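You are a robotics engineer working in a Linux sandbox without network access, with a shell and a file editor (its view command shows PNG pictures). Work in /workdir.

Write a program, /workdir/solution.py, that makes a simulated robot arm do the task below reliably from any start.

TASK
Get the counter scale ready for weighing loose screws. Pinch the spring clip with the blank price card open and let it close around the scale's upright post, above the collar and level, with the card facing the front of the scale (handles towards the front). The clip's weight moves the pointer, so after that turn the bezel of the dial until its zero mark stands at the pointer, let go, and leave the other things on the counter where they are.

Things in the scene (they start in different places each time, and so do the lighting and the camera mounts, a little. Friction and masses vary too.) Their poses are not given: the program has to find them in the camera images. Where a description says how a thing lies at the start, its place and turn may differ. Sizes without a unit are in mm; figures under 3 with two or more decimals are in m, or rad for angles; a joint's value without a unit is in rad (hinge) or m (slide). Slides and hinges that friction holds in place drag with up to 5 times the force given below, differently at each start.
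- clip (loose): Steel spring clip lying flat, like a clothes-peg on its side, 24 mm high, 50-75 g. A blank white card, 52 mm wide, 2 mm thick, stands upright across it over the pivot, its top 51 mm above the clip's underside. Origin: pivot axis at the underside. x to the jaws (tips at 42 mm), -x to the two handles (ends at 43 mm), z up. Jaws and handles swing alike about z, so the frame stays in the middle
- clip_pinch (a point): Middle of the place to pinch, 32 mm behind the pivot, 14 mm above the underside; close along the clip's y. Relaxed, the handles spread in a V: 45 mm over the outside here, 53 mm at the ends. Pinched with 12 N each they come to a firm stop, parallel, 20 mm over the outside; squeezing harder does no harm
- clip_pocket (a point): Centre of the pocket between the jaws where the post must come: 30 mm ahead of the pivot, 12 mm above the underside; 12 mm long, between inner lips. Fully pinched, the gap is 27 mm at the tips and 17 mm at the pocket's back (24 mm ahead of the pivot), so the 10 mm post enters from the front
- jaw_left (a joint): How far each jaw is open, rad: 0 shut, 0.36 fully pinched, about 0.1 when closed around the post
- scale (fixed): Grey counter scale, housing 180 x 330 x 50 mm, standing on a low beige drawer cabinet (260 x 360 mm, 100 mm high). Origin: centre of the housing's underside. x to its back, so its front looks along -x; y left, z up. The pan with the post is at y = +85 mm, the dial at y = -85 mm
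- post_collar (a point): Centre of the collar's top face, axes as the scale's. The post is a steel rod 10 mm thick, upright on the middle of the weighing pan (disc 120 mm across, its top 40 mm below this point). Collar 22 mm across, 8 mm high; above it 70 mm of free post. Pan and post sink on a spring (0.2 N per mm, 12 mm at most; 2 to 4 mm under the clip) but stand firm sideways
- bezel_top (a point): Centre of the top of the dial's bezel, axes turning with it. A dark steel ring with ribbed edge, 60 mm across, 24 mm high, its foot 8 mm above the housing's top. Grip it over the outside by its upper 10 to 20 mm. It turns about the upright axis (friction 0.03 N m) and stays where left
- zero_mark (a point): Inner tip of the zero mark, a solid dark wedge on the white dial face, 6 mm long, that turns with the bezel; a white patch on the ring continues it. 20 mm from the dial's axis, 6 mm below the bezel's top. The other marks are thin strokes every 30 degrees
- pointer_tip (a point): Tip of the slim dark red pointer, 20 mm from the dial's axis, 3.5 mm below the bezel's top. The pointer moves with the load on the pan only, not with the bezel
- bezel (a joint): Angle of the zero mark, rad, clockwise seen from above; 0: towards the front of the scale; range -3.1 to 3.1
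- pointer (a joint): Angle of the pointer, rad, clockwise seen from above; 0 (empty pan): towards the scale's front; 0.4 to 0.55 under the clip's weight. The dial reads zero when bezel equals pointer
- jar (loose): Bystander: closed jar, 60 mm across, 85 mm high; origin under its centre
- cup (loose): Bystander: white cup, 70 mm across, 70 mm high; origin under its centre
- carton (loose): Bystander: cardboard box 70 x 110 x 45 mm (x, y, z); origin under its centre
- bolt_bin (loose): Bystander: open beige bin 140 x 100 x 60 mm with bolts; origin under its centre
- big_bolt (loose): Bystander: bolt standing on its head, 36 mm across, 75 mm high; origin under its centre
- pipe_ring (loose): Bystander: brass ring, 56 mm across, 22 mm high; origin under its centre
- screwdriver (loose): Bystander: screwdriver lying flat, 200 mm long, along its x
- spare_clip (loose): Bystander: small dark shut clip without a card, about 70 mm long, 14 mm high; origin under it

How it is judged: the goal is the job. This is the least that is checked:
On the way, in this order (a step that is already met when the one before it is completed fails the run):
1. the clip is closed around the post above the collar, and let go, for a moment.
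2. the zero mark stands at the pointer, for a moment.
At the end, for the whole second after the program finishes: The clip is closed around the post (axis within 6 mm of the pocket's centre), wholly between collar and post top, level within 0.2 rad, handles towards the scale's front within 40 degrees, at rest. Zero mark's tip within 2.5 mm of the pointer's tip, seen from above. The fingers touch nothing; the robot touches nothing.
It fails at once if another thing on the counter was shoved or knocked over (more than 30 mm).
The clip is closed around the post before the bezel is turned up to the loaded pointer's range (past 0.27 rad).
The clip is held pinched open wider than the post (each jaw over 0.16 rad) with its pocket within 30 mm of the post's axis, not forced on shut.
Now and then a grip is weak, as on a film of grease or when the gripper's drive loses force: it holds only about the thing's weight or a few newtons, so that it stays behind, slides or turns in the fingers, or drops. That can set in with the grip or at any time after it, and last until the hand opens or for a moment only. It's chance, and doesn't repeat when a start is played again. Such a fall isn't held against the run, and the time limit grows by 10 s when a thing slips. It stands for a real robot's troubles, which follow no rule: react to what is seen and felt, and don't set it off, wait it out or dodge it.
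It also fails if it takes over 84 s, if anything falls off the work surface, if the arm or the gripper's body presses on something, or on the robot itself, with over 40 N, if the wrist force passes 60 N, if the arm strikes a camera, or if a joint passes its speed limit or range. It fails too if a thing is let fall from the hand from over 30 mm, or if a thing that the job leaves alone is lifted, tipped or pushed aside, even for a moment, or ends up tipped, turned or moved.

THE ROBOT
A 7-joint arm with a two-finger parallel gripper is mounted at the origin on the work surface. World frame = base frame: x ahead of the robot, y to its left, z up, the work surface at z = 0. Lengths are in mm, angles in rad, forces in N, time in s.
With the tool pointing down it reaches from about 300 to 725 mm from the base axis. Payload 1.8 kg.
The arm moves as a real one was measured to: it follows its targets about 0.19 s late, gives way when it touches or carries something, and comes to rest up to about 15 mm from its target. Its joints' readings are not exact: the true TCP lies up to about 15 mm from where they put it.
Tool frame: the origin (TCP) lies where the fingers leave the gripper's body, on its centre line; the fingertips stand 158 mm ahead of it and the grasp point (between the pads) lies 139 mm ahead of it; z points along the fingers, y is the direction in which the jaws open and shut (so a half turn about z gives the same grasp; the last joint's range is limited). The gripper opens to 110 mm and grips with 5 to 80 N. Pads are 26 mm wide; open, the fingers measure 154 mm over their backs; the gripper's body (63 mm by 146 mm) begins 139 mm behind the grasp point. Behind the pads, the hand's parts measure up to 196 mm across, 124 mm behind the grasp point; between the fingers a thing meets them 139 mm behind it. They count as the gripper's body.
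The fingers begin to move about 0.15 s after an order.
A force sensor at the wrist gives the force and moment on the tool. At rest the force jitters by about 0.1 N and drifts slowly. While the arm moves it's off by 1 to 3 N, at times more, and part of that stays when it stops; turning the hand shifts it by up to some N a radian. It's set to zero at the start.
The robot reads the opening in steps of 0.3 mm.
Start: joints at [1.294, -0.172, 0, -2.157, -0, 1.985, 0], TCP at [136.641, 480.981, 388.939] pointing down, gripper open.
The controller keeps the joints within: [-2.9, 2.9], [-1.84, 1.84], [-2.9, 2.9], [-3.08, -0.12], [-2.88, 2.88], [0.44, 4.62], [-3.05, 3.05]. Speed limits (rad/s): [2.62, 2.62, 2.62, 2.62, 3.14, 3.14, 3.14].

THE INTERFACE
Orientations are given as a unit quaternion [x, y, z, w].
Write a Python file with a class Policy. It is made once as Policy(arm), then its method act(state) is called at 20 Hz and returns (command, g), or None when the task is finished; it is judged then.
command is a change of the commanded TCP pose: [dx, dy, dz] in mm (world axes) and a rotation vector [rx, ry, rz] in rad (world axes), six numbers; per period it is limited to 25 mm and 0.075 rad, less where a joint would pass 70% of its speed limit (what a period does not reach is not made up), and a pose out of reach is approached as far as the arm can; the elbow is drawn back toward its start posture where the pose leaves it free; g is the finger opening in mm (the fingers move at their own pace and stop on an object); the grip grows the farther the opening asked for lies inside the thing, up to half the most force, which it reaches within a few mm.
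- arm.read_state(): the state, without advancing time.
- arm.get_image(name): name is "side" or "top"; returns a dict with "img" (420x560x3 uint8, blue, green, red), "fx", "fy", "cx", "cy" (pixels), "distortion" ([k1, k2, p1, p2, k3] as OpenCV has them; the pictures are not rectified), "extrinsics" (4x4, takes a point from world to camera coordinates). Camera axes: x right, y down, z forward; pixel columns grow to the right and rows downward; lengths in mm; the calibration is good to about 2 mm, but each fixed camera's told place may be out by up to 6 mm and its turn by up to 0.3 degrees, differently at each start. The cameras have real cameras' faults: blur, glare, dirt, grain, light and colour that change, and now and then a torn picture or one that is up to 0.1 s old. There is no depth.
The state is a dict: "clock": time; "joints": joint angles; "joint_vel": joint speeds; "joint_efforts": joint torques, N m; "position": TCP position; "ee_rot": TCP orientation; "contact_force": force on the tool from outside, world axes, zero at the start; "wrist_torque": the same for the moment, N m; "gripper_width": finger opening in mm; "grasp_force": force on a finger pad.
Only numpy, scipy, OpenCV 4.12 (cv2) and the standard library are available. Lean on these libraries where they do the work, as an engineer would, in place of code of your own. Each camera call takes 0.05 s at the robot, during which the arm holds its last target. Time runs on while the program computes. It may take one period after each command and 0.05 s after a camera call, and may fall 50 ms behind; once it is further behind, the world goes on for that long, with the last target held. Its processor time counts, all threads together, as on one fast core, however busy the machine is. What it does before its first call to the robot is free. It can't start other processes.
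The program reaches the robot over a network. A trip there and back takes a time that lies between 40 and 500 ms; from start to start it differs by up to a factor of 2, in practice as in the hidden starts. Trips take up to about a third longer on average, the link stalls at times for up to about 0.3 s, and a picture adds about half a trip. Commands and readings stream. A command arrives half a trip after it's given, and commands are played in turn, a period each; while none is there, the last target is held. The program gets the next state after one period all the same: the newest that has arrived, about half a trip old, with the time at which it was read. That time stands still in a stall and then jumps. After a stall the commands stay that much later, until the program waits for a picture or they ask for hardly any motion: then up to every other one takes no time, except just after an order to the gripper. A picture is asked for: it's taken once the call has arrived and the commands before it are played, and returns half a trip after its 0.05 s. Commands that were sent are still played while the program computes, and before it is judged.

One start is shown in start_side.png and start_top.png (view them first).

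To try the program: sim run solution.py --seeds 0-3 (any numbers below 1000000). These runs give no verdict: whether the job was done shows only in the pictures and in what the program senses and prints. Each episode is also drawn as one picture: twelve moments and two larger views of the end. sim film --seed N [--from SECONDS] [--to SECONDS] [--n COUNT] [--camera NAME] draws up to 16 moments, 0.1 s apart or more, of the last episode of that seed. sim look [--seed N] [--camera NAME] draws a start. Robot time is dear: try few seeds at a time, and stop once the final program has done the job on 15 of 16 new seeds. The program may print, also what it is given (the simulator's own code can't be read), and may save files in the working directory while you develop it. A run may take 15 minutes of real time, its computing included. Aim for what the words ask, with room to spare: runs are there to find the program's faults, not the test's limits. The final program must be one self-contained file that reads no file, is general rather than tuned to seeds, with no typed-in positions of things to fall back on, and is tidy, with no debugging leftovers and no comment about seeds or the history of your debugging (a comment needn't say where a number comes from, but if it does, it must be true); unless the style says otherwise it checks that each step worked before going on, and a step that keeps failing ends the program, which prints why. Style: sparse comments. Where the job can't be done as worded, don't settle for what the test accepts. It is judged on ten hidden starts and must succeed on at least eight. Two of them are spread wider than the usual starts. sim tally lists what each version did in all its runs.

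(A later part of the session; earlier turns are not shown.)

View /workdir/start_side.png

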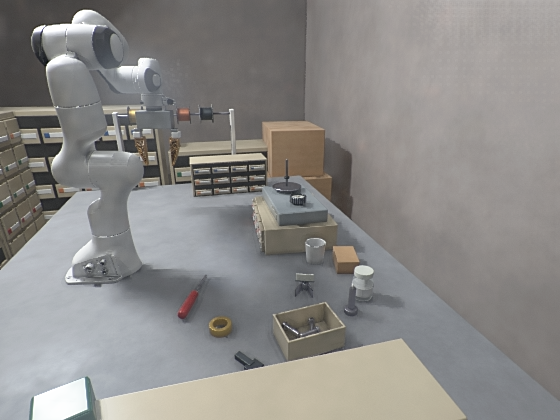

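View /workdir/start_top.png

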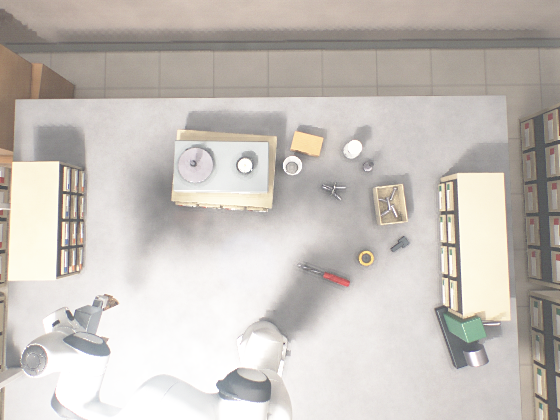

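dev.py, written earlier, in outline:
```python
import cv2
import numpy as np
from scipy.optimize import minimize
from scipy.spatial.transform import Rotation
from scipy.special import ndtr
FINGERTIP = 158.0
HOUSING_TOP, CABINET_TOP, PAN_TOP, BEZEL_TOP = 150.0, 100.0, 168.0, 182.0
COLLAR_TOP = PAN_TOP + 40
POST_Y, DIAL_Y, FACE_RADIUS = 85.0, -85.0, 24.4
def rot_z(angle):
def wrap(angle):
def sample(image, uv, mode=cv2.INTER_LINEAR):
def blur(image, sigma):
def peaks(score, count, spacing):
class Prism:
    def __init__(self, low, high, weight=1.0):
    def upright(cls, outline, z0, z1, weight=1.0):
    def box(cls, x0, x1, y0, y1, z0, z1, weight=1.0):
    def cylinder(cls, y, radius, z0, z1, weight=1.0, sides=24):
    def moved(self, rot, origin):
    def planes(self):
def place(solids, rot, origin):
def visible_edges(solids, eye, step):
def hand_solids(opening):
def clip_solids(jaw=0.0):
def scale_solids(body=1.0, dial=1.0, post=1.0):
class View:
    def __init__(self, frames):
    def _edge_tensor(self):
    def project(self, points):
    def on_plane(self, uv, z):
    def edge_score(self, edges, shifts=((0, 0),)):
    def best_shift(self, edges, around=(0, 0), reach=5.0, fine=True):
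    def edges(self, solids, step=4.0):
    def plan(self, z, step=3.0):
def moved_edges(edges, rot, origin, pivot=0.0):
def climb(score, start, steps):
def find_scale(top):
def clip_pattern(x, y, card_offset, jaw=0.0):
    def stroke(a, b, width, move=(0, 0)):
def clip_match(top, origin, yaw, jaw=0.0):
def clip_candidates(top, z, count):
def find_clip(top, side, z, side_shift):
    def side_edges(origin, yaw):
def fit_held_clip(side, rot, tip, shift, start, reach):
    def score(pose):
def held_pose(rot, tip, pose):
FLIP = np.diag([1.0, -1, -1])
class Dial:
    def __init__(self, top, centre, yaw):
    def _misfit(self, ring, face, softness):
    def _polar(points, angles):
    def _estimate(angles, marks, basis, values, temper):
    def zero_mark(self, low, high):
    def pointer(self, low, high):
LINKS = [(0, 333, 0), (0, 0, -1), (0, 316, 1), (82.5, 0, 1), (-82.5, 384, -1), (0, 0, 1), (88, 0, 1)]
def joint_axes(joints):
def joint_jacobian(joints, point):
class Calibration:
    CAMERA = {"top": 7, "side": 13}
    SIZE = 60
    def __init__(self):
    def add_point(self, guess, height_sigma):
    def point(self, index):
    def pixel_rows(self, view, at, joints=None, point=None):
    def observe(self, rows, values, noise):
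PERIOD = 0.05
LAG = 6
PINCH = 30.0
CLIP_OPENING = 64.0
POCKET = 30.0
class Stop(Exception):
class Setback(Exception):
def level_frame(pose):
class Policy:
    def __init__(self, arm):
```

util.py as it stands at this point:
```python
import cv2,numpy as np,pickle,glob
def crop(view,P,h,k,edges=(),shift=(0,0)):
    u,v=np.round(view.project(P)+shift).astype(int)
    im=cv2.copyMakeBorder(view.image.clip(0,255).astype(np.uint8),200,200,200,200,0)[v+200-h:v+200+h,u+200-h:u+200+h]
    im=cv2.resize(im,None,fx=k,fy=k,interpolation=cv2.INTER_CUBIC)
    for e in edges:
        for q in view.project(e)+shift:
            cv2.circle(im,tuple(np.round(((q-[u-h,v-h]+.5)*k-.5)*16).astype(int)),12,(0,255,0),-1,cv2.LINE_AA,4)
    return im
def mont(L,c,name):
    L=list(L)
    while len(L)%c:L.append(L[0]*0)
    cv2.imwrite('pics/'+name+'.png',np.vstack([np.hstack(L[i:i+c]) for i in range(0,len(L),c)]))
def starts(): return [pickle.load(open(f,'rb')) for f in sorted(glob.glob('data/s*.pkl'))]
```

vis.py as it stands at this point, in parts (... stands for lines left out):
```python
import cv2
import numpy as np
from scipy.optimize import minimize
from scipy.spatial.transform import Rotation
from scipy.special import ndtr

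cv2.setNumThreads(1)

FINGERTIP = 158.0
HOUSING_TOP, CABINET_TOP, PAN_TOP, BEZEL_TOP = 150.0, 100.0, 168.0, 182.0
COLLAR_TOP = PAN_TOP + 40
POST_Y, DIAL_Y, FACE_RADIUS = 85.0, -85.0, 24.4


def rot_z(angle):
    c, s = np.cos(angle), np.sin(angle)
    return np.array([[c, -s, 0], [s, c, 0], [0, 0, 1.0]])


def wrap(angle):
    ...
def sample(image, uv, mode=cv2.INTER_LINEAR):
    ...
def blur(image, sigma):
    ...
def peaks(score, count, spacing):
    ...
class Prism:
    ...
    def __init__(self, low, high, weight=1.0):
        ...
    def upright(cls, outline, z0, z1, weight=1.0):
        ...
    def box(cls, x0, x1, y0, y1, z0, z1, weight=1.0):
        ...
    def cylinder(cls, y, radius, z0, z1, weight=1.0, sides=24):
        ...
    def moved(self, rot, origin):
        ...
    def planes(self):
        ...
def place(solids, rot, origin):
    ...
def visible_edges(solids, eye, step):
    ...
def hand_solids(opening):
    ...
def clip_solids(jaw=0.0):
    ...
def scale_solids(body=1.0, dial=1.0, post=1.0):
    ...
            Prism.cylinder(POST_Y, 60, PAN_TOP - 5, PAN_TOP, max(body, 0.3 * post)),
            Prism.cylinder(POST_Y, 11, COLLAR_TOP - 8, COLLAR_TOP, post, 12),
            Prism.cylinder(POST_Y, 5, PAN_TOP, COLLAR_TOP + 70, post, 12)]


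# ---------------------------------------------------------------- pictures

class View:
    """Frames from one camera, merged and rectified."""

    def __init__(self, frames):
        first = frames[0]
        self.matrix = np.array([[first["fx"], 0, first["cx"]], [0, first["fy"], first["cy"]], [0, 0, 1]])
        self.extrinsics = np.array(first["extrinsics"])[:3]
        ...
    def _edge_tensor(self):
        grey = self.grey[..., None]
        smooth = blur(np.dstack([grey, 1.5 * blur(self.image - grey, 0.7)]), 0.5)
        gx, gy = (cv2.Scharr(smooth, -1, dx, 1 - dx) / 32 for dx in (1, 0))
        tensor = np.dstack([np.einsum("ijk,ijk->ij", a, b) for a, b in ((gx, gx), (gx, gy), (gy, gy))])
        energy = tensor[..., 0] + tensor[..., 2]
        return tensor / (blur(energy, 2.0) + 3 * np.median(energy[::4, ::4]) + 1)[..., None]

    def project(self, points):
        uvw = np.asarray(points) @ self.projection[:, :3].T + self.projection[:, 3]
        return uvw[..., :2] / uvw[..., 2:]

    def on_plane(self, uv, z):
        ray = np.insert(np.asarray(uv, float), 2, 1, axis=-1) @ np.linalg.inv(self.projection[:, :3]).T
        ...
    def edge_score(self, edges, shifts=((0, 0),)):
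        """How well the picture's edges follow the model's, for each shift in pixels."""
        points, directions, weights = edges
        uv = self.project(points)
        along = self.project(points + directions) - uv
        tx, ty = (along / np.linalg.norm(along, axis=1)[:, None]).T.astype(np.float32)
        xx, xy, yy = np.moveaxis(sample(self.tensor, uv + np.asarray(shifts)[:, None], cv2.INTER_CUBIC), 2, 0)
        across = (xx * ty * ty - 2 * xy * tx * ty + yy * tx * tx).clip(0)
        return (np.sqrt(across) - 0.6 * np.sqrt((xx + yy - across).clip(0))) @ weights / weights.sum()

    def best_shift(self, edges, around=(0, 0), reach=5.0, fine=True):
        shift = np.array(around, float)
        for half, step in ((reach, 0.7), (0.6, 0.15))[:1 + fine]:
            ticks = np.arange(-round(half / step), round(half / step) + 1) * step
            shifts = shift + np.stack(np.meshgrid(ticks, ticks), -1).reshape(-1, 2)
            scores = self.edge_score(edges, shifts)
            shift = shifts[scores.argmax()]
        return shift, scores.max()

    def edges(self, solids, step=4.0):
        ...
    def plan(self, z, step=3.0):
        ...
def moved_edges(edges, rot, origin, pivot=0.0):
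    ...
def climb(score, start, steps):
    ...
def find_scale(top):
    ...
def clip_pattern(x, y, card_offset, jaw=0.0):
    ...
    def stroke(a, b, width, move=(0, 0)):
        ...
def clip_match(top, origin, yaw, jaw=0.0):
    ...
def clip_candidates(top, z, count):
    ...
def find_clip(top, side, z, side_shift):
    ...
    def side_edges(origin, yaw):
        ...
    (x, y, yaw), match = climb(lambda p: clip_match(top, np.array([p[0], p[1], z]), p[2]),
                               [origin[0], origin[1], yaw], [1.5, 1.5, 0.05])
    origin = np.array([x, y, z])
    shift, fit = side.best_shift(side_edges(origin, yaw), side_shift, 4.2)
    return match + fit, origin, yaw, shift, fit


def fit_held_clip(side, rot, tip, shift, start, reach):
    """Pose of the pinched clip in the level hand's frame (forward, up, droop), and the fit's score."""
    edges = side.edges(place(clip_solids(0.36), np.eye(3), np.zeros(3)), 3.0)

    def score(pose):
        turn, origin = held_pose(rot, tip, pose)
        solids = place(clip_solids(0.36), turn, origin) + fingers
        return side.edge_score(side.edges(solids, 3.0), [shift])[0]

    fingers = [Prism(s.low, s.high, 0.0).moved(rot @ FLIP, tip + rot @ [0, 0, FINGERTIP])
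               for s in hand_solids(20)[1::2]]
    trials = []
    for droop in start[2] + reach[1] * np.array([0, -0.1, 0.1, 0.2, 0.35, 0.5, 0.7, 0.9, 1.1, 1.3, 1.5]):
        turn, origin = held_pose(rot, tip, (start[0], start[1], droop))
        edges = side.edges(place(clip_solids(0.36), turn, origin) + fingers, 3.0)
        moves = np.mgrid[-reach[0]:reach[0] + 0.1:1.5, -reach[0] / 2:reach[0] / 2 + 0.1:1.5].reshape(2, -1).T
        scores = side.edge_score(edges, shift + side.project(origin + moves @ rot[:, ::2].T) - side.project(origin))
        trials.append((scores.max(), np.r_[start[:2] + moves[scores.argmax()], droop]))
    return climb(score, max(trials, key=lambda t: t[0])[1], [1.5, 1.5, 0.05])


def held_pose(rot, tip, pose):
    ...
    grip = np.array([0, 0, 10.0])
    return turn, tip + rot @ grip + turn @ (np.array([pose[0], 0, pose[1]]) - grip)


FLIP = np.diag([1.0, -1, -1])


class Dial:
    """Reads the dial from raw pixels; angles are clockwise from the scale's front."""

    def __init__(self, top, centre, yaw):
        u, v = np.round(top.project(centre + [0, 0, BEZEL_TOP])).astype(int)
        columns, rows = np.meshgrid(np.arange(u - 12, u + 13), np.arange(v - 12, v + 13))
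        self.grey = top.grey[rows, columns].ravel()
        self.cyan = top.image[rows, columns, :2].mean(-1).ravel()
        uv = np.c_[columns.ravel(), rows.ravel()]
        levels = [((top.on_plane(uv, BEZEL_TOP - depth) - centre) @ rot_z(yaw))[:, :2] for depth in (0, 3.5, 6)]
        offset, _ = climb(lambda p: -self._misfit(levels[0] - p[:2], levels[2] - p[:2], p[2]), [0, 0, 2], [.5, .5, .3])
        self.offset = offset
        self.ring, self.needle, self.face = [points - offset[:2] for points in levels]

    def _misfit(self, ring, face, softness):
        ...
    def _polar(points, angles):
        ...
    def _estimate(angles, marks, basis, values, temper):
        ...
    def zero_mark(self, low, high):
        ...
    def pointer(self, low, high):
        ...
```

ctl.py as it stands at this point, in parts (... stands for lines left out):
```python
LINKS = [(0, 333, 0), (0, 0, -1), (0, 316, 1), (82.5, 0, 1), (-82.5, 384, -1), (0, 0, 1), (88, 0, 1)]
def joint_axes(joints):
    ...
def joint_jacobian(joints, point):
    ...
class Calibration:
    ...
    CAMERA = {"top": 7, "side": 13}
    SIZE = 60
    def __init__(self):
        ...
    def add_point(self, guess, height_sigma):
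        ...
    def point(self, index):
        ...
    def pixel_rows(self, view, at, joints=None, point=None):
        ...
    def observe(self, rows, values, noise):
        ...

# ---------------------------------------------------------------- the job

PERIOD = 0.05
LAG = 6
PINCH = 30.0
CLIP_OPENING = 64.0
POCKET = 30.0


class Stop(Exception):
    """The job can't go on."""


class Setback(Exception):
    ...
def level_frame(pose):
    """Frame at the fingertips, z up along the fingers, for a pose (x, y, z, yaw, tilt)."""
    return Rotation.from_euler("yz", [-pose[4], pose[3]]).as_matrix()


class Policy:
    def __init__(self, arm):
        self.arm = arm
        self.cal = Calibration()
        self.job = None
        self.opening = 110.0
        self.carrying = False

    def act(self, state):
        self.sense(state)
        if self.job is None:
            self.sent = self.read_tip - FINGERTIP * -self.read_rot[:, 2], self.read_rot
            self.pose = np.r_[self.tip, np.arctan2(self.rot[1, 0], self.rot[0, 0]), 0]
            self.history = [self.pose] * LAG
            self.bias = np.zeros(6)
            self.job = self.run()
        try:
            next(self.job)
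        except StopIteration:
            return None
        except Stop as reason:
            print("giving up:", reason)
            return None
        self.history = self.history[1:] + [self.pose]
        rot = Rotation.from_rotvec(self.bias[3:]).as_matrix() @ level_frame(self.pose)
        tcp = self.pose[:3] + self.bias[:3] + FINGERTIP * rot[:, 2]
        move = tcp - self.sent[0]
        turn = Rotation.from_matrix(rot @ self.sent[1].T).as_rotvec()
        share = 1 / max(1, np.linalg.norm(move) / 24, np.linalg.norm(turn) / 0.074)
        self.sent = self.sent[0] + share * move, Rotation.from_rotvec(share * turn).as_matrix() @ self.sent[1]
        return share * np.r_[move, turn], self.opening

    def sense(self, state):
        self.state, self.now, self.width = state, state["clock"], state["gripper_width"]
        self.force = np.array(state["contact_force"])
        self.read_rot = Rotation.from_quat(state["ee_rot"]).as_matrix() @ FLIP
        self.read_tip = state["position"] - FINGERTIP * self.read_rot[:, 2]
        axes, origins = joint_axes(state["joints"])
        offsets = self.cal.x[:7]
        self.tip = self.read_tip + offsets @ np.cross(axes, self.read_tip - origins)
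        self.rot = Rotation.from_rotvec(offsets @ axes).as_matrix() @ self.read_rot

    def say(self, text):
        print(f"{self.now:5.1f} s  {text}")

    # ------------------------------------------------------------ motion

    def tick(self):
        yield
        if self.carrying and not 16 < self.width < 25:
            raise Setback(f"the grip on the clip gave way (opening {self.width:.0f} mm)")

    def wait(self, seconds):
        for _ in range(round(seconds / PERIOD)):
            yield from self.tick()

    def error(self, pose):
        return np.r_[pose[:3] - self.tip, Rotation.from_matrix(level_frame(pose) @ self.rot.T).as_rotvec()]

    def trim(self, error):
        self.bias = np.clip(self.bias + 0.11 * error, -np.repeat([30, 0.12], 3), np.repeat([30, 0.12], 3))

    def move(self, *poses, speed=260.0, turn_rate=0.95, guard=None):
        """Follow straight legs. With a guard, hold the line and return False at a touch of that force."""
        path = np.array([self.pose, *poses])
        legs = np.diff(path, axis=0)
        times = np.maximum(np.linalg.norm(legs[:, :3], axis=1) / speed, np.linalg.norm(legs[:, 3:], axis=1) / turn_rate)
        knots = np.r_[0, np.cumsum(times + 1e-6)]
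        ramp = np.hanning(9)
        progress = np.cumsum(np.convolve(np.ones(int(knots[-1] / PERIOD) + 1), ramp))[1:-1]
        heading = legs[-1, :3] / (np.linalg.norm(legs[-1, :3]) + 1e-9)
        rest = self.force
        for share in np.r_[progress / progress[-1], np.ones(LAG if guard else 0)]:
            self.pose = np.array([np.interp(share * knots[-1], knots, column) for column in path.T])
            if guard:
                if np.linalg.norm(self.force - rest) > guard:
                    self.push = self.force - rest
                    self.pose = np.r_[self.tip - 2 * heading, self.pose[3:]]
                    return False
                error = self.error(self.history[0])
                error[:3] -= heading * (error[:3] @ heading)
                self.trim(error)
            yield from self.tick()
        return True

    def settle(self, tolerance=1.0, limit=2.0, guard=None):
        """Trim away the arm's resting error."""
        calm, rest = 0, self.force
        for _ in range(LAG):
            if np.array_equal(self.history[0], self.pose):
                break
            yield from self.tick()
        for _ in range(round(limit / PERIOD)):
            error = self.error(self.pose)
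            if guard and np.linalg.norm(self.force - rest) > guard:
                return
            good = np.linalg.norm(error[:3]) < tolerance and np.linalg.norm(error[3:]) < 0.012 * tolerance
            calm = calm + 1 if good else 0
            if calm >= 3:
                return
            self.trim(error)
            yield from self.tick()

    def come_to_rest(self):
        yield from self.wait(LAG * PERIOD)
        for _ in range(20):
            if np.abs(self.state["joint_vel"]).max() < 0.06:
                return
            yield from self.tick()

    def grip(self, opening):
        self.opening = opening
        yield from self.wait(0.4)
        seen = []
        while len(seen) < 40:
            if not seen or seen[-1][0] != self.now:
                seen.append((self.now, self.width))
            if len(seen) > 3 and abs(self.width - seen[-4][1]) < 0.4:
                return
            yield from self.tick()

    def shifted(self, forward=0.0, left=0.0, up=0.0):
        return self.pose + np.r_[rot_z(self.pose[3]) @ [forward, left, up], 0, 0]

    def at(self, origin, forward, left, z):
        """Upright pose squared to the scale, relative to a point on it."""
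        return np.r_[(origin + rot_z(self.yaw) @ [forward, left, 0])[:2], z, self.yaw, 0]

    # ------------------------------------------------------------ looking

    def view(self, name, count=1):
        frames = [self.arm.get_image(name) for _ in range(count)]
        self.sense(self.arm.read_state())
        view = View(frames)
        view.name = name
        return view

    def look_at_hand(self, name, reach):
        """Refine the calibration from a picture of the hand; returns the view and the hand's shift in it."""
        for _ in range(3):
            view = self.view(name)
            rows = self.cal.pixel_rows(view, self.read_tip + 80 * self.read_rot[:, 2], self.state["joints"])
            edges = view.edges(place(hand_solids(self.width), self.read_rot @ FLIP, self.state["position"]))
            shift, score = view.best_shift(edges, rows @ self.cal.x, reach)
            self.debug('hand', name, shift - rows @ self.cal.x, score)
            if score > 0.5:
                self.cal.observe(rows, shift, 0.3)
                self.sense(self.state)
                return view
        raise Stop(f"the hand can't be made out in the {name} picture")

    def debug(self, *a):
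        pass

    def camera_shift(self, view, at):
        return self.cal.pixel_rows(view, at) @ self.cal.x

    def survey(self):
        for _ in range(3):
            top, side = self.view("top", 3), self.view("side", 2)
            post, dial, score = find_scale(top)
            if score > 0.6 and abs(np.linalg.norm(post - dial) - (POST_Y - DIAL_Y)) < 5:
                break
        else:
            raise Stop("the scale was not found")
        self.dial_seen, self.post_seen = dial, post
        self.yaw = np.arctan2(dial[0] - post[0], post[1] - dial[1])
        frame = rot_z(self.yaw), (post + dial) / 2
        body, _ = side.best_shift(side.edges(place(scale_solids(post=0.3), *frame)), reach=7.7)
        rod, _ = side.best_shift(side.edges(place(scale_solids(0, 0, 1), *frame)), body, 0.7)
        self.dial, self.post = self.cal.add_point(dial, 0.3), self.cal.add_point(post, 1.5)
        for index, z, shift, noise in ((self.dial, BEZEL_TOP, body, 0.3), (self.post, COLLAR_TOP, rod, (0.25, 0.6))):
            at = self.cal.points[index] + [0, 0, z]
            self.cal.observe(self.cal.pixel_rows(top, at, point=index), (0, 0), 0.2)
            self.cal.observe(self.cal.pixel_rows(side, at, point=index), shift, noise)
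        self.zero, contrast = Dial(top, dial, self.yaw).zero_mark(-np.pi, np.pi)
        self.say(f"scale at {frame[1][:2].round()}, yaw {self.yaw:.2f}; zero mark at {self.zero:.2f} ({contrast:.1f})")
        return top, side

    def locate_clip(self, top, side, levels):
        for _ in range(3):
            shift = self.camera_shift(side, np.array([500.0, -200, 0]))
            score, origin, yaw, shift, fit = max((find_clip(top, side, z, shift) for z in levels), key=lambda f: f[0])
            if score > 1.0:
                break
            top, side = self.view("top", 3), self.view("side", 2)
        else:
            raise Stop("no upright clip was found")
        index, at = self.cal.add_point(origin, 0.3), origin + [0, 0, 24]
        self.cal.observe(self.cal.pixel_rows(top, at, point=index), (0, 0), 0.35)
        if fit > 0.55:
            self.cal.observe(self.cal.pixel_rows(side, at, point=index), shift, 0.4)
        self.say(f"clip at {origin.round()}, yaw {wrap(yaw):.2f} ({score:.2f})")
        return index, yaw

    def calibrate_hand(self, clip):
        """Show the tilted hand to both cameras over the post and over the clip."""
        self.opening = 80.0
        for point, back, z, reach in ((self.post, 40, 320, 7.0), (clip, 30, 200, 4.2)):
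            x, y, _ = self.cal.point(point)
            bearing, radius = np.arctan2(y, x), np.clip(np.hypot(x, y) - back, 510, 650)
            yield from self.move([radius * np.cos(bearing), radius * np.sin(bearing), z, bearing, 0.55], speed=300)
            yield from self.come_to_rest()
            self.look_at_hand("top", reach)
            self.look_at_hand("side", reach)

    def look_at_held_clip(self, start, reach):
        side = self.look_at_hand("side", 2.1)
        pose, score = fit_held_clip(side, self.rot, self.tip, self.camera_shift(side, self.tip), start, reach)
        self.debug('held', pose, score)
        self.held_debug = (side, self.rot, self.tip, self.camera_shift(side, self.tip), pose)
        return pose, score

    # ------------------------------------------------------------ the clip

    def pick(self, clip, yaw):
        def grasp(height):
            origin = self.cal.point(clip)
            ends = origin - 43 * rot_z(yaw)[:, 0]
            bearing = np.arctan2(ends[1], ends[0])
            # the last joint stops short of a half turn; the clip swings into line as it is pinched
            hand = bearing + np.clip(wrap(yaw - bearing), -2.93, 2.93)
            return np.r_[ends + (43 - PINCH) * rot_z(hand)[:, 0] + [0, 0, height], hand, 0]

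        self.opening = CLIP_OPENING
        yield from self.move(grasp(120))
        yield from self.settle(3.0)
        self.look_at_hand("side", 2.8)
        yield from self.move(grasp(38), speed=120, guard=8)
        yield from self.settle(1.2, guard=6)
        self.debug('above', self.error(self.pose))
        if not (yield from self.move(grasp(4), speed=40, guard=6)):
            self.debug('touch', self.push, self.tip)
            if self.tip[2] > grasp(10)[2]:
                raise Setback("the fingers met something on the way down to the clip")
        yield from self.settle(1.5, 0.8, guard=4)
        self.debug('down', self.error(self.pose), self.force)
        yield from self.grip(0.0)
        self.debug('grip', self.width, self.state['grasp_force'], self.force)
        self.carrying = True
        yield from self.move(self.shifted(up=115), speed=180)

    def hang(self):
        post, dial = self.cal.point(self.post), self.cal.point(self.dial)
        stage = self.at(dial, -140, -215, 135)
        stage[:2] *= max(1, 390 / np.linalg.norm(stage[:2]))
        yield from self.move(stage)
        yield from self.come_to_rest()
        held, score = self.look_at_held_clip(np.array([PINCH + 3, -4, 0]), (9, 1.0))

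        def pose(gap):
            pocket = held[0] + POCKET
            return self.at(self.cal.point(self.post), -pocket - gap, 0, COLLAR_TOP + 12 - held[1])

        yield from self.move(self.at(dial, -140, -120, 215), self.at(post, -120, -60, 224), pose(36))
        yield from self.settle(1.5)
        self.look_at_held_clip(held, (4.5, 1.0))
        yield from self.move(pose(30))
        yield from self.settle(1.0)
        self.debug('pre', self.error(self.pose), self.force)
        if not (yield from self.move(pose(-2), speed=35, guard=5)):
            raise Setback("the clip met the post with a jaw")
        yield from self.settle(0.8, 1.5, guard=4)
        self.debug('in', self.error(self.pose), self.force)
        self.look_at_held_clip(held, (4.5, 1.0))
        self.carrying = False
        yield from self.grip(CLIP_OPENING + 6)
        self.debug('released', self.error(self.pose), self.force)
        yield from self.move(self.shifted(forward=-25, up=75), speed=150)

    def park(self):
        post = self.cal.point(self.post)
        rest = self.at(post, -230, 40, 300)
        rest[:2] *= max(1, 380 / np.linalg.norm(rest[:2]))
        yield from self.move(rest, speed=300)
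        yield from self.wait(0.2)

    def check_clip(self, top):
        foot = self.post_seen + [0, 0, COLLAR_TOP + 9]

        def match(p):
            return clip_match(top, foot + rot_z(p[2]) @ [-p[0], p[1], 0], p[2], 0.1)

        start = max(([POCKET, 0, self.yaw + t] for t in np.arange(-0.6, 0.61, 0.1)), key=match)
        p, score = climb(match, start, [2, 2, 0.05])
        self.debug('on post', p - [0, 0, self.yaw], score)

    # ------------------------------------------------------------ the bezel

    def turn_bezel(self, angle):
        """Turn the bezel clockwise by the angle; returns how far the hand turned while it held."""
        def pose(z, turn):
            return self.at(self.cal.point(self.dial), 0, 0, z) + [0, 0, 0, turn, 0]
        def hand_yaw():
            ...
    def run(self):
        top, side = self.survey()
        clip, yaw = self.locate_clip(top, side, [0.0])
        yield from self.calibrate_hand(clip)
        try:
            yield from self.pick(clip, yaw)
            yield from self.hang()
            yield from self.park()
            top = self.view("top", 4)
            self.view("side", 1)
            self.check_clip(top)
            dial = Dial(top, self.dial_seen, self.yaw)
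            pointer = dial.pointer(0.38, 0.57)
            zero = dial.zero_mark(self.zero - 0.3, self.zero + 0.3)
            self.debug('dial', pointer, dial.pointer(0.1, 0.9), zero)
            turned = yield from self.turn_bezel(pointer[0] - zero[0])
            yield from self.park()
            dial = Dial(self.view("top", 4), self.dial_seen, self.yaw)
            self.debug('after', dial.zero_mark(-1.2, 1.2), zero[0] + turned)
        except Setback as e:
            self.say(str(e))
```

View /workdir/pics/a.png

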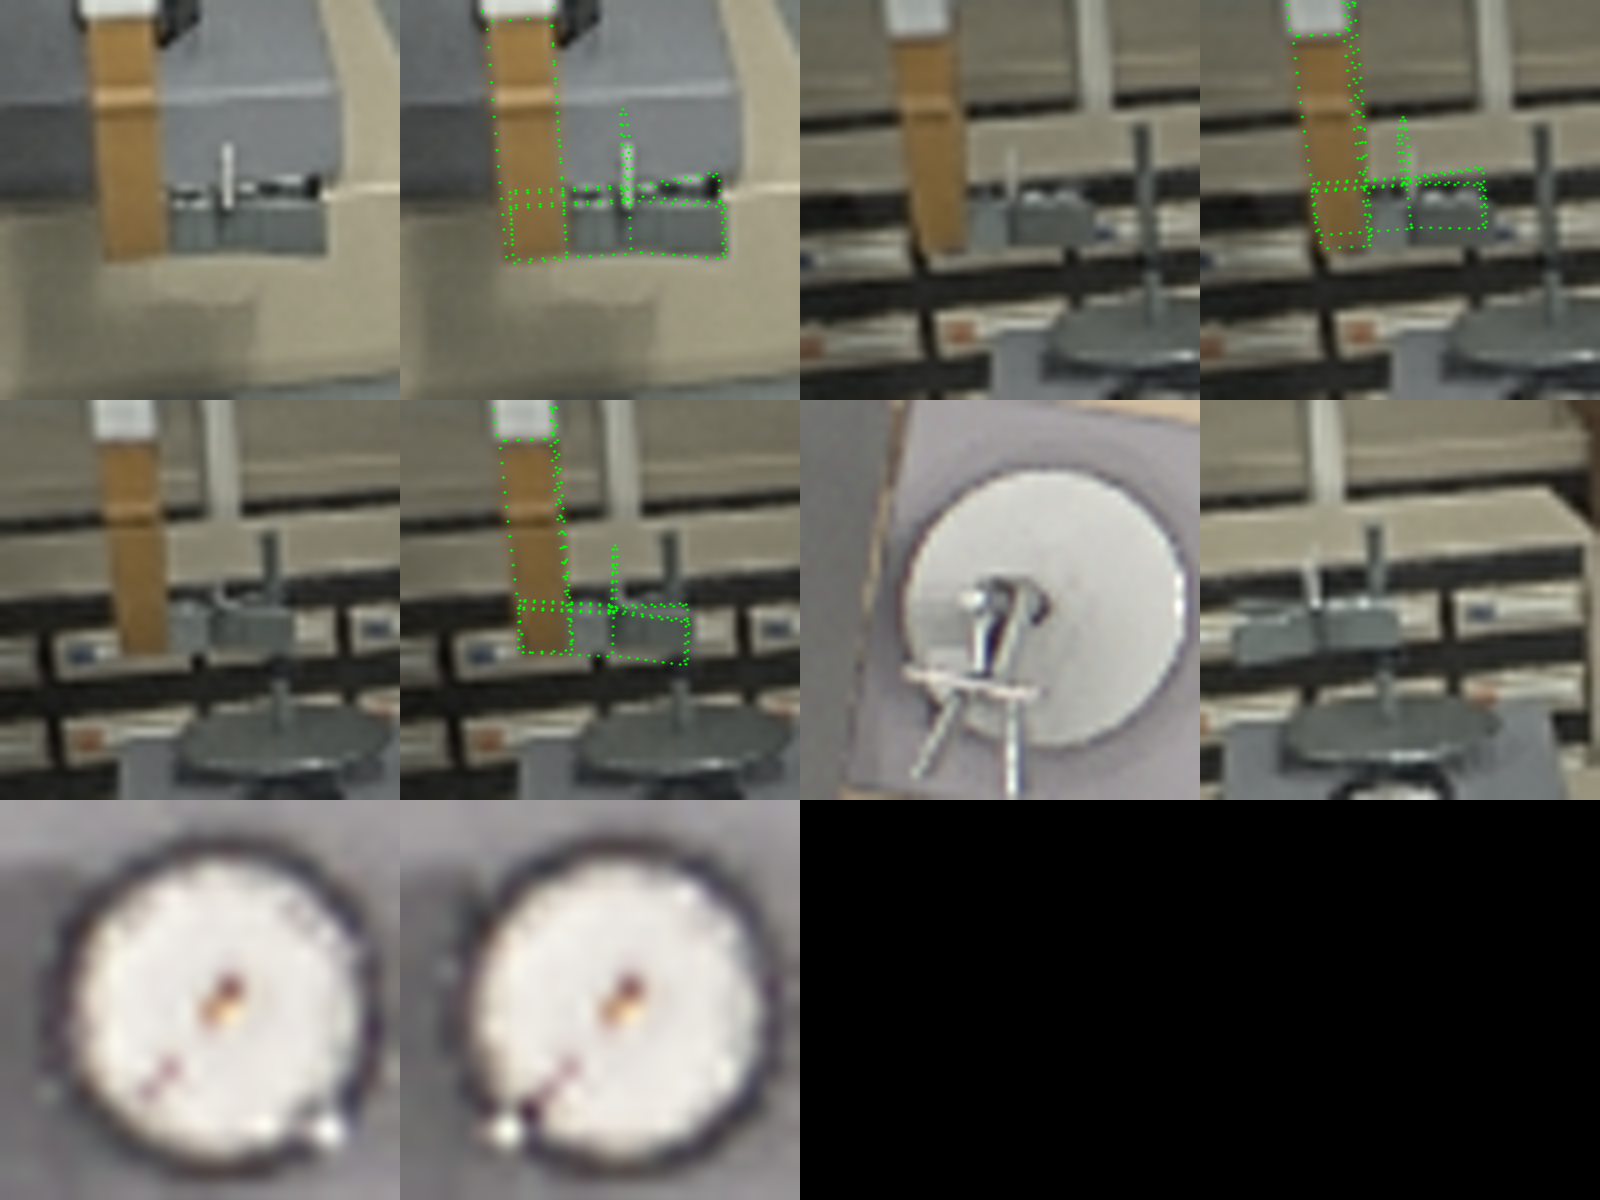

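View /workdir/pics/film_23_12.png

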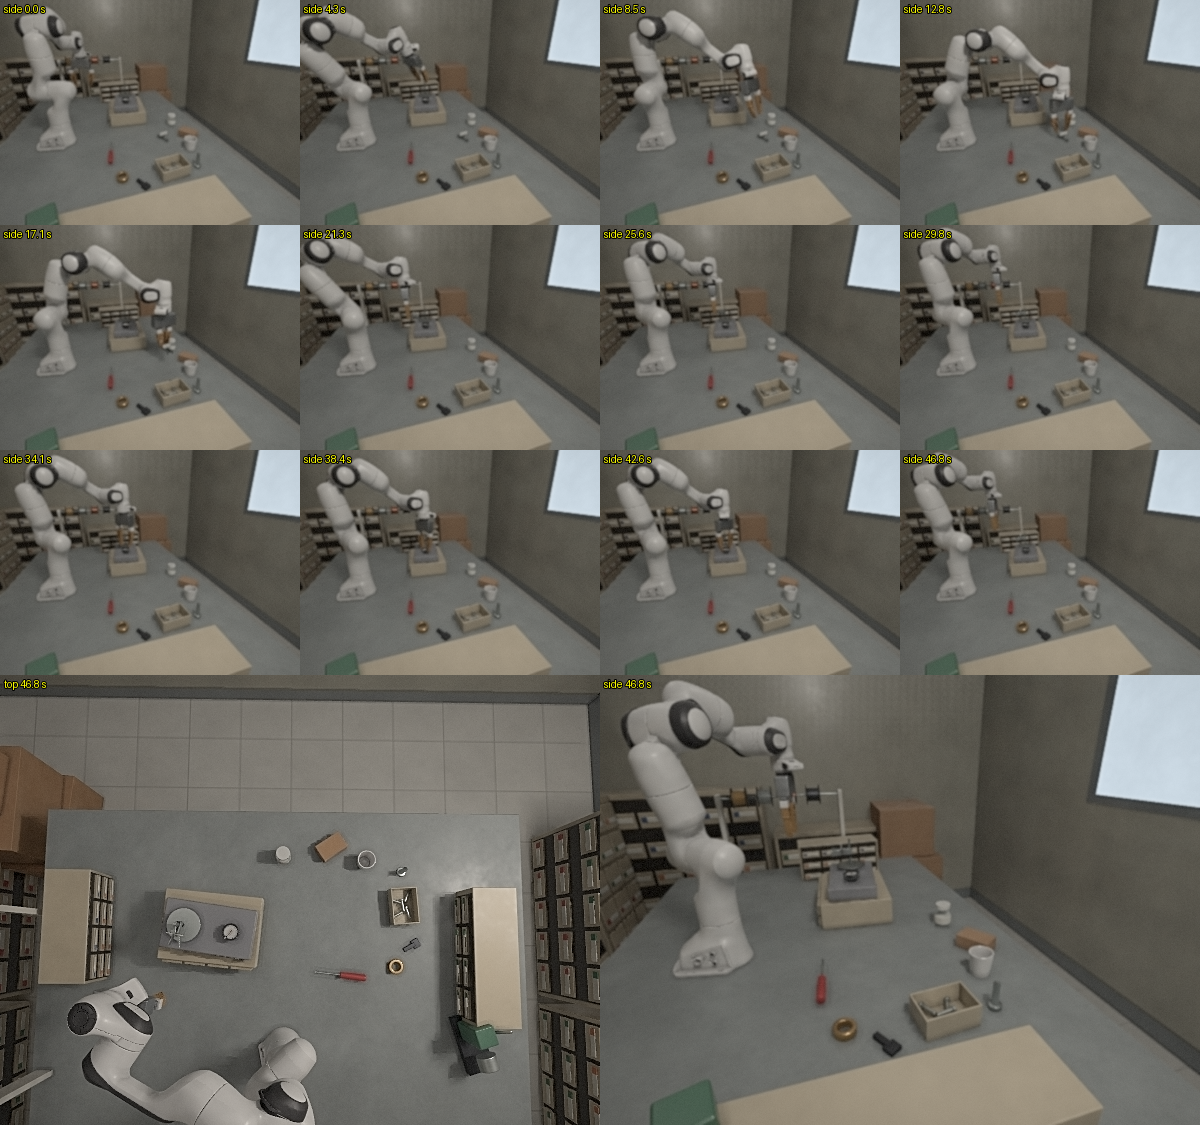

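```bash
cd /workdir; python3 - <<'E'
s=open('vis.py').read()
a=s.index("class View");b=s.index("    def project(")
s=s[:a]+'''def edge_tensor(image):
    """Colour gradient tensor, scaled by the contrast around each pixel."""
    grey = image @ np.full((3, 1), 1 / 3, np.float32)
    smooth = blur(np.dstack([grey, 1.5 * blur(image - grey, 0.7)]), 0.5)
    gx, gy = (cv2.Scharr(smooth, -1, dx, 1 - dx) / 32 for dx in (1, 0))
    tensor = np.dstack([np.einsum("ijk,ijk->ij", a, b) for a, b in ((gx, gx), (gx, gy), (gy, gy))])
    energy = tensor[..., 0] + tensor[..., 2]
    return tensor / (blur(energy, 2.0) + 3 * np.median(energy[::4, ::4]) + 1)[..., None]


class View:
    """Frames from one camera, merged and rectified. Given an earlier view, only new edges count."""

    def __init__(self, name, frames, earlier=None):
        first = frames[0]
        self.name = name
        matrix = np.array([[first["fx"], 0, first["cx"]], [0, first["fy"], first["cy"]], [0, 0, 1]])
        extrinsics = np.array(first["extrinsics"])[:3]
        self.projection = matrix @ extrinsics
        self.eye = -extrinsics[:, :3].T @ extrinsics[:, 3]
        stack = np.array([f["img"] for f in frames], np.float32)
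        image = stack.mean(0)
        if len(frames) > 2:
            # a torn frame is outvoted
            spread = stack.max(0) - stack.min(0) > 40
            image[spread] = np.median(stack[:, spread], 0)
        if np.any(first["distortion"]):
            grid = cv2.initUndistortRectifyMap(matrix, np.array(first["distortion"]), None, matrix,
                                               image.shape[1::-1], cv2.CV_32FC2)[0]
            image = sample(image, grid, cv2.INTER_CUBIC)
        self.image = image
        self.grey = image @ np.full(3, 1 / 3, np.float32)
        self.tensors = [edge_tensor(image)]
        if earlier is not None:
            gain = np.median((image[::4, ::4] + 5) / (earlier.image[::4, ::4].clip(0) + 5), (0, 1))
            self.tensors.append(edge_tensor(image - gain * earlier.image))

    @cached_property
    def detail(self):
        detail = blur(self.grey, 0.5) - blur(self.grey, 3.0)
        return detail / np.sqrt(blur(detail ** 2, 5.0) + 8 * np.median(detail ** 2) + 1)

'''+s[b:]
s=s.replace("import cv2\n","from functools import cached_property\n\nimport cv2\n",1)
a=s.index("        xx, xy, yy = np.moveaxis");b=s.index("    def best_shift")
s=s[:a]+'''        strengths = []
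        for tensor in self.tensors:
            xx, xy, yy = np.moveaxis(sample(tensor, uv + np.asarray(shifts)[:, None], cv2.INTER_CUBIC), 2, 0)
            across = (xx * ty * ty - 2 * xy * tx * ty + yy * tx * tx).clip(0)
            strengths.append(np.sqrt(across) - 0.6 * np.sqrt((xx + yy - across).clip(0)))
        return np.min(strengths, 0) @ weights / weights.sum()

'''+s[b:]
s=s.replace("        self.cyan = top.image[rows, columns, :2].mean(-1).ravel()\n","").replace("self.cyan","self.grey")
a=s.index("def fit_held_clip");b=s.index("class Dial")
s=s[:a]+'''def held_frame(rot, tip, pose):
    """Frame of a pinched clip from its pose in the hand: forward, up, and droop about the grip."""
    turn = rot @ rot_y(pose[2])
    grip = np.array([0, 0, 10.0])
    return turn, tip + rot @ grip + turn @ (np.array([pose[0], 0, pose[1]]) - grip)


def fit_held_clip(side, rot, tip, shift):
    """Pose of the pinched clip in the hand, and the fit's score."""
    clip = clip_solids(PINCHED)
    fingers = [Prism(s.low, s.high, 0.0).moved(rot @ FLIP, tip + FINGERTIP * rot[:, 2]) for s in hand_solids(18)[1::2]]

    def edges(pose):
        return side.edges(place(clip, *held_frame(rot, tip, pose)) + fingers, 3.0)

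    moves = np.mgrid[-12:16.1:2, -9:7:1.5].reshape(2, -1).T
    trials = []
    for droop in np.arange(-0.12, 1.6, 0.12):
        turn, origin = held_frame(rot, tip, (HELD[0], HELD[1], droop))
        shifts = shift + side.project(origin + moves @ turn[:, ::2].T) - side.project(origin)
        scores = side.edge_score(edges((HELD[0], HELD[1], droop)), shifts)
        trials.append((scores.max(), np.r_[HELD + moves[scores.argmax()], droop]))
    return climb(lambda pose: side.edge_score(edges(pose), [shift])[0],
                 max(trials, key=lambda t: t[0])[1], [1.5, 1.5, 0.05])


def hung_frame(post, pose):
    """Frame of a clip on the post from its pose: pivot's distance, underside's height, yaw, droop."""
    turn = rot_z(pose[2]) @ rot_y(pose[3])
    return turn, post + [0, 0, pose[1] + 12] - turn @ [pose[0], 0, 12]


def fit_hung_clip(views, shifts, post, yaw):
    """Pose of the clip on the post, and the fit's score."""
    clip = clip_solids(0.1)
    rod = Prism.cylinder(0, 5, PAN_TOP, COLLAR_TOP + 67, 0.0, 6).moved(np.eye(3), post)

    def scores(pose, moves=np.zeros((1, 3))):
        turn, origin = hung_frame(post, pose)
        return np.mean([view.edge_score(view.edges(place(clip, turn, origin) + [rod], 3.0),
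                                        shift + view.project(origin + moves) - view.project(origin))
                        for view, shift in zip(views, shifts)], 0)

    steps = np.mgrid[-12:12.1:2, -14:14.1:2].reshape(2, -1).T
    trials = []
    for heading in yaw + np.arange(-0.6, 0.61, 0.1):
        pose = np.array([POCKET, COLLAR_TOP + 9, heading, 0])
        found = scores(pose, steps @ np.array([-rot_z(heading)[:, 0], [0, 0, 1]]))
        trials.append((found.max(), pose + np.r_[steps[found.argmax()], 0, 0]))
    return climb(lambda pose: scores(pose)[0], max(trials, key=lambda t: t[0])[1], [1.5, 1.5, 0.04, 0.05])


'''+s[b:]
s=s.replace("def wrap(","def rot_y(angle):\n    return Rotation.from_rotvec([0, angle, 0]).as_matrix()\n\n\ndef wrap(")
s=s.replace("FINGERTIP = 158.0\n","FINGERTIP = 158.0\nFLIP = np.diag([1.0, -1, -1])\nPOCKET, PINCHED = 30.0, 0.36\nHELD = np.array([38.0, -2.0])\n")
open('vis.py','w').write(s)
s=open('ctl.py').read()
s=s.replace("POCKET = 30.0\n","")
s=s.replace('''        view = View(frames)
        view.name = name
        return view''','''        return View(name, frames, self.start_views.get(name))''')
s=s.replace("        self.job = None\n","        self.job = None\n        self.start_views = {}\n")
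s=s.replace("        self.dial_seen, self.post_seen = dial, post\n","        self.start_views = {\"top\": top, \"side\": side}\n        self.dial_seen = dial\n")
s=s.replace("def look_at_held_clip(self, start, reach)","def look_at_held_clip(self)").replace(", self.tip), start, reach)",", self.tip))").replace("look_at_held_clip(held, (4.5, 1.0))","look_at_held_clip()").replace("look_at_held_clip(np.array([PINCH + 3, -4, 0]), (9, 1.0))","look_at_held_clip()")
s=s.replace("        self.held_debug = (side, self.rot, self.tip, self.camera_shift(side, self.tip), pose)\n","")
a=s.index("    def check_clip");b=s.index("    # ------------------------------------------------------------ the bezel")
s=s[:a]+'''    def check_clip(self, top, side):
        post = self.cal.point(self.post)
        shifts = [self.camera_shift(view, post + [0, 0, COLLAR_TOP]) for view in (top, side)]
        pose, score = fit_hung_clip((top, side), shifts, post, self.yaw)
        self.debug('on post', pose, score, post, pose[2] - self.yaw)

'''+s[b:]
s=s.replace('''            self.view("side", 1)
            self.check_clip(top)''','''            self.check_clip(top, self.view("side", 1))''').replace("pose(-2)","pose(-4)").replace("speed=260.0, turn_rate=0.95","speed=330.0, turn_rate=1.25").replace(", speed=300)",")")
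open('ctl.py','w').write(s)
E
cat vis.py ctl.py devtail.py > dev.py
cat > v4.py <<'E'
import sys; from dev import *; from util import *
def load(f): return pickle.load(open(f,'rb'))
if __name__=='__main__':
  L=[]
  for f in sys.argv[1:]:
    d=load(f);F=d['frames'];bt=View('top',[g[1] for g in F[:3]]);bs=View('side',[g[1] for g in F[3:5]]);c=Calibration();print(f)
    for t,k,a,tip,rot,x in d['notes']:
        if a[0]=='held':
            v=View('side',[F[k-1][1]],bs);sh=c.pixel_rows(v,tip)@x
            e2=v.edges(place(hand_solids(F[k-1][2]['gripper_width']),rot@FLIP,tip+rot[:,2]*158),4);hs=v.best_shift(e2,sh,2.8)
            t0=time.process_time();p,s=fit_held_clip(v,rot,tip,sh);print(' held',p.round(2),round(s,2),'hand',(hs[0]-sh).round(2),round(hs[1],2),round(time.process_time()-t0,2))
            e=v.edges(place(clip_solids(.36),*held_frame(rot,tip,p)),6)[0]
            L+=[crop(v,tip+rot@[30,0,20],22,7,[e],sh)]
        if a[0]=='on post':
            V=[View('top',[g[1] for g in F[k-5:k-1]],bt),View('side',[F[k-1][1]],bs)];post=d['post']+x[22:25] if len(a)<4 else a[3]
            if len(a)<4: post=V[0].on_plane(V[0].project(d['dial']+rot_z(d['yaw'])@[0,170,168])-c.pixel_rows(V[0],d['dial']+[0,170,168])@x,168)*[1,1,0]
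            S=[c.pixel_rows(v,post+[0,0,208])@x for v in V];t0=time.process_time();p,s=fit_hung_clip(V,S,post,d['yaw']);print(' hung',(p-[0,208,d['yaw'],0]).round(2),round(s,2),round(time.process_time()-t0,2))
            L+=[crop(v,post+[-20,0,230],22,7,[v.edges(place(clip_solids(.1),*hung_frame(post,p)),6)[0]],sh) for v,sh in zip(V,S)]
        if a[0]=='after':
            v=View('top',[g[1] for g in F[k-4:k]]);L+=[crop(v,d['dial']+[0,0,182],11,14)]
  mont(L,6,'a')
E
python3 v4.py runs/r223527*; mkdir old; mv runs/* old; sim run dev.py --seeds 15-19
```

```text
runs/r223527_11872.pkl
 held [4.039e+01 7.000e-01 3.000e-02] 0.53 hand [ 0.15 -0.25] 0.75 0.28
 held [32.43  1.72 -0.  ] 0.32 hand [0.15 0.  ] 0.59 0.23
 held [33.41 -1.08  0.12] 0.26 hand [-0.15  0.15] 0.61 0.26
 hung [ 3.452e+01 -4.370e+00 -9.000e-02 -2.000e-02] 0.38 0.54
seed 15: ran (21.69 s, 0.96 s of it while the program computed)
  peaks (forces smoothed over 0.04 s; joint_speed as a share of its limit): {'wrist_N': 2.55, 'joint_speed': 0.34}
  printed:
      0.9 s  scale at [606.  97.], yaw -0.16; zero mark at -0.43 (10.9)
      0.9 s  clip at [ 446. -141.    0.], yaw -0.44 (1.59)
      5.3 hand top [-1.0, 2.25] 0.685
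      5.6 hand side [0.15, -0.15] 0.816
      8.1 hand top [-0.55, 0.15] 0.787
      8.3 hand side [0.0, 0.3] 0.659
     11.8 hand side [0.85, -1.1] 0.695
     15.1 above [-0.64, -0.01, 2.47, -0.0, -0.0, 0.0]
     17.3 down [-0.38, -0.03, -0.9, 0.0, 0.0, 0.0] [-0.02, -1.11, -0.18]
     17.9 grip 16.592 39.905 [-0.07, -0.92, 0.39]
     20.0 hand side [0.3, -0.7] 0.457
     20.2 hand side [0.3, -0.85] 0.45
     20.4 hand side [0.3, -0.85] 0.456
    giving up: the hand can't be made out in the side picture
    runs/r223660_13708.pkl [ 0.003  -0.002   0.0017 -0.0054  0.0013 -0.0034 -0.    ]
seed 16: ran (34.23 s, 1.42 s of it while the program computed)
  peaks (forces smoothed over 0.04 s; joint_speed as a share of its limit): {'wrist_N': 2.64, 'joint_speed': 0.55}
  printed:
      0.8 s  scale at [586. 134.], yaw -0.01; zero mark at -0.86 (13.6)
      0.8 s  clip at [ 510. -332.    0.], yaw -2.69 (1.48)
      4.8 hand top [0.85, 2.4] 0.588
      5.0 hand side [-0.3, -0.3] 0.872
      8.5 hand top [-0.55, -0.7] 0.743
      8.7 hand side [0.3, 0.15] 0.822
     12.1 hand side [0.15, -0.55] 0.825
     15.2 above [-1.04, 0.03, -0.11, -0.0, 0.0, -0.0]
     17.5 down [0.01, 0.41, -0.63, 0.0, -0.0, -0.0] [0.79, 2.34, 0.27]
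     18.1 grip 16.592 39.964 [0.49, 2.01, 1.18]
     22.2 hand side [-0.15, -0.4] 0.667
     22.2 held [39.61, 0.67, 0.02] 0.762
     26.5 hand side [0.15, -0.4] 0.595
     26.5 held [38.23, -10.59, -0.12] 0.305
     29.3 pre [0.91, -1.8, -0.24, -0.01, -0.0, 0.0] [-1.2, 1.07, -0.48]
     32.4 in [-0.99, -0.27, -0.06, 0.0, -0.0, -0.0] [-1.14, 0.69, -0.38]
     32.5 hand side [-0.15, 0.0] 0.488
     32.7 hand side [-0.15, 0.0] 0.489
     32.9 hand side [-0.15, 0.0] 0.487
    giving up: the hand can't be made out in the side picture
    runs/r223676_13709.pkl [ 0.0032 -0.0037  0.0016 -0.0057  0.0014 -0.0069 -0.    ]
seed 17: ran (27.81 s, 1.17 s of it while the program computed)
  peaks (forces smoothed over 0.04 s; joint_speed as a share of its limit): {'wrist_N': 3.69, 'joint_speed': 0.64}
  printed:
      0.9 s  scale at [599. 169.], yaw -0.02; zero mark at -0.88 (13.1)
      0.9 s  clip at [ 546. -393.    0.], yaw 1.44 (1.46)
      5.0 hand top [-1.15, 3.8] 0.795
      5.2 hand side [-0.55, -0.55] 0.609
      9.1 hand top [-0.85, 0.55] 0.583
      9.3 hand side [-0.3, 0.0] 0.605
     12.7 hand side [-0.15, -1.1] 0.739
     15.6 above [-0.36, 0.38, 0.19, 0.0, 0.0, 0.0]
     17.9 down [0.07, -0.02, -1.04, -0.0, -0.0, 0.0] [-0.17, 0.39, 0.4]
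     18.5 grip 16.864 40.131 [-0.53, 0.63, 1.99]
     21.7 hand side [0.4, -0.4] 0.544
     21.7 held [35.14, 0.64, 0.02] 0.42
     25.9 hand side [-0.4, 1.25] 0.322
     26.1 hand side [-0.15, 1.0] 0.325
     26.4 hand side [-0.15, -0.25] 0.333
    giving up: the hand can't be made out in the side picture
    runs/r223669_13711.pkl [ 0.0034 -0.0058  0.0023 -0.0067  0.0028 -0.009  -0.    ]
seed 18: ran (47.02 s, 1.9 s of it while the program computed)
  peaks (forces smoothed over 0.04 s; joint_speed as a share of its limit): {'wrist_N': 7.35, 'joint_speed': 0.48}
  printed:
      1.0 s  scale at [647. 154.], yaw -0.12; zero mark at -0.04 (11.0)
      1.0 s  clip at [ 488. -232.    0.], yaw 0.23 (1.53)
      5.3 hand top [-0.85, 2.1] 0.717
      5.6 hand side [-0.15, 0.0] 0.917
      7.9 hand top [-1.0, 0.0] 0.805
      8.1 hand side [-0.3, -0.3] 0.813
     10.9 hand side [0.55, -0.85] 0.686
     14.2 above [-0.95, -1.99, 1.45, -0.01, 0.0, -0.0]
     16.5 down [1.2, -0.71, -1.28, 0.0, 0.0, 0.0] [0.79, 0.5, 0.14]
     17.2 grip 16.864 39.702 [0.67, 0.47, 0.56]
     19.6 hand side [-0.15, -0.15] 0.678
     19.6 held [35.96, -1.18, 0.01] 0.55
     23.5 hand side [0.55, -0.7] 0.5
     23.7 hand side [0.55, -0.7] 0.51
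     23.7 held [30.95, 0.29, 0.02] 0.538
     25.6 pre [0.47, 0.07, -0.31, 0.0, -0.0, -0.0] [0.87, 0.38, -0.64]
     28.6 in [-2.82, -1.35, 0.02, 0.0, -0.0, 0.0] [1.12, 0.33, -0.62]
     28.9 hand side [0.55, -0.3] 0.702
     28.9 held [34.86, -2.19, 0.01] 0.411
     29.8 released [-2.07, 0.26, -1.0, 0.0, -0.0, 0.0] [1.12, 0.31, -0.14]
     32.8 on post [32.17, 206.93, -0.12, -0.02] 0.43 [658.05, 235.32, 0.04] 0.001
     32.8 dial [0.5, 3.68] [0.55, 3.68] [-0.04, 8.69]
     36.3 hand side [-0.4, 0.3] 0.788
     39.2 bezel [-0.96, -0.2, -0.46, -0.0, 0.0, 0.0] [0.85, 0.35, -0.11]
     39.8 bezel grip 56.848 39.994 [-0.61, 4.58, -0.45, 0.01, 0.0, 0.0] [1.8, -0.68, -0.69] 0.001
     41.5 turned 0.535 56.848 [-0.73, 3.81, -0.46, 0.01, 0.0, -0.0] [1.91, 0.21, -1.12]
     45.6 after [0.53, 13.81] 0.496
    runs/r223695_13712.pkl [ 0.0021 -0.0066  0.0012 -0.0078 -0.0002 -0.0057 -0.    ]
seed 19: ran (50.96 s, 1.97 s of it while the program computed)
  peaks (forces smoothed over 0.04 s; joint_speed as a share of its limit): {'wrist_N': 8.6, 'joint_speed': 0.57}
  printed:
      0.9 s  scale at [551. 257.], yaw -0.13; zero mark at -0.56 (9.9)
      0.9 s  clip at [ 397. -288.    0.], yaw 1.95 (1.33)
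      3.9 hand top [-1.4, 1.55] 0.674
      4.1 hand side [-0.85, 0.0] 0.911
      7.0 hand top [-2.4, -0.3] 0.736
      7.2 hand side [-0.15, 0.0] 0.862
     10.7 hand side [1.0, -0.55] 0.883
     14.0 above [-2.55, -0.53, 1.64, -0.01, 0.01, -0.0]
     16.2 down [-0.34, 0.29, -0.29, 0.0, 0.0, 0.01] [-0.33, 0.16, -0.04]
     17.0 grip 16.864 39.707 [-0.55, 0.2, 0.92]
     21.7 hand side [0.3, -0.3] 0.647
     21.7 held [34.33, -0.66, 0.02] 0.62
     26.0 hand side [-0.15, -0.7] 0.544
     26.0 held [29.42, -10.4, -0.08] 0.341
     28.8 pre [-0.96, -0.58, -1.31, -0.0, 0.0, -0.01] [0.13, -0.44, -0.79]
     31.9 in [-1.88, -0.18, 0.02, 0.0, -0.0, -0.0] [0.14, -0.02, -0.86]
     32.1 hand side [-0.4, 1.8] 0.588
     32.1 held [35.97, -6.71, -0.0] 0.375
     33.0 released [-1.07, -1.6, 0.25, 0.0, -0.01, -0.0] [0.26, -0.16, -0.31]
     35.7 on post [33.9, 209.6, -0.13, 0.03] 0.388 [560.53, 338.31, -0.0] -0.0
     35.7 dial [0.52, 9.69] [0.53, 9.69] [-0.56, 9.77]
     39.8 hand side [0.0, -0.15] 0.634
     42.7 bezel [0.33, -1.13, 1.23, -0.0, -0.0, 0.0] [0.38, -0.05, -0.06]
     43.2 bezel grip 57.392 39.993 [-1.08, 2.13, 1.22, 0.0, 0.0, 0.0] [0.84, -1.39, -0.91] -0.001
     45.8 turned 1.071 57.392 [-1.26, 1.17, 1.16, 0.0, 0.0, -0.0] [0.2, -0.74, -3.37]
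     49.5 after [0.51, 17.59] 0.516
    runs/r223731_15775.pkl [ 0.0056 -0.0035  0.0027 -0.0056  0.0049 -0.0056 -0.    ]
seed 15 drawn, picture: /workdir/pics/film_28_15.png
seed 16 drawn, picture: /workdir/pics/film_28_16.png
seed 17 drawn, picture: /workdir/pics/film_28_17.png
seed 18 drawn, picture: /workdir/pics/film_28_18.png
seed 19 drawn, picture: /workdir/pics/film_28_19.png
5 run
```

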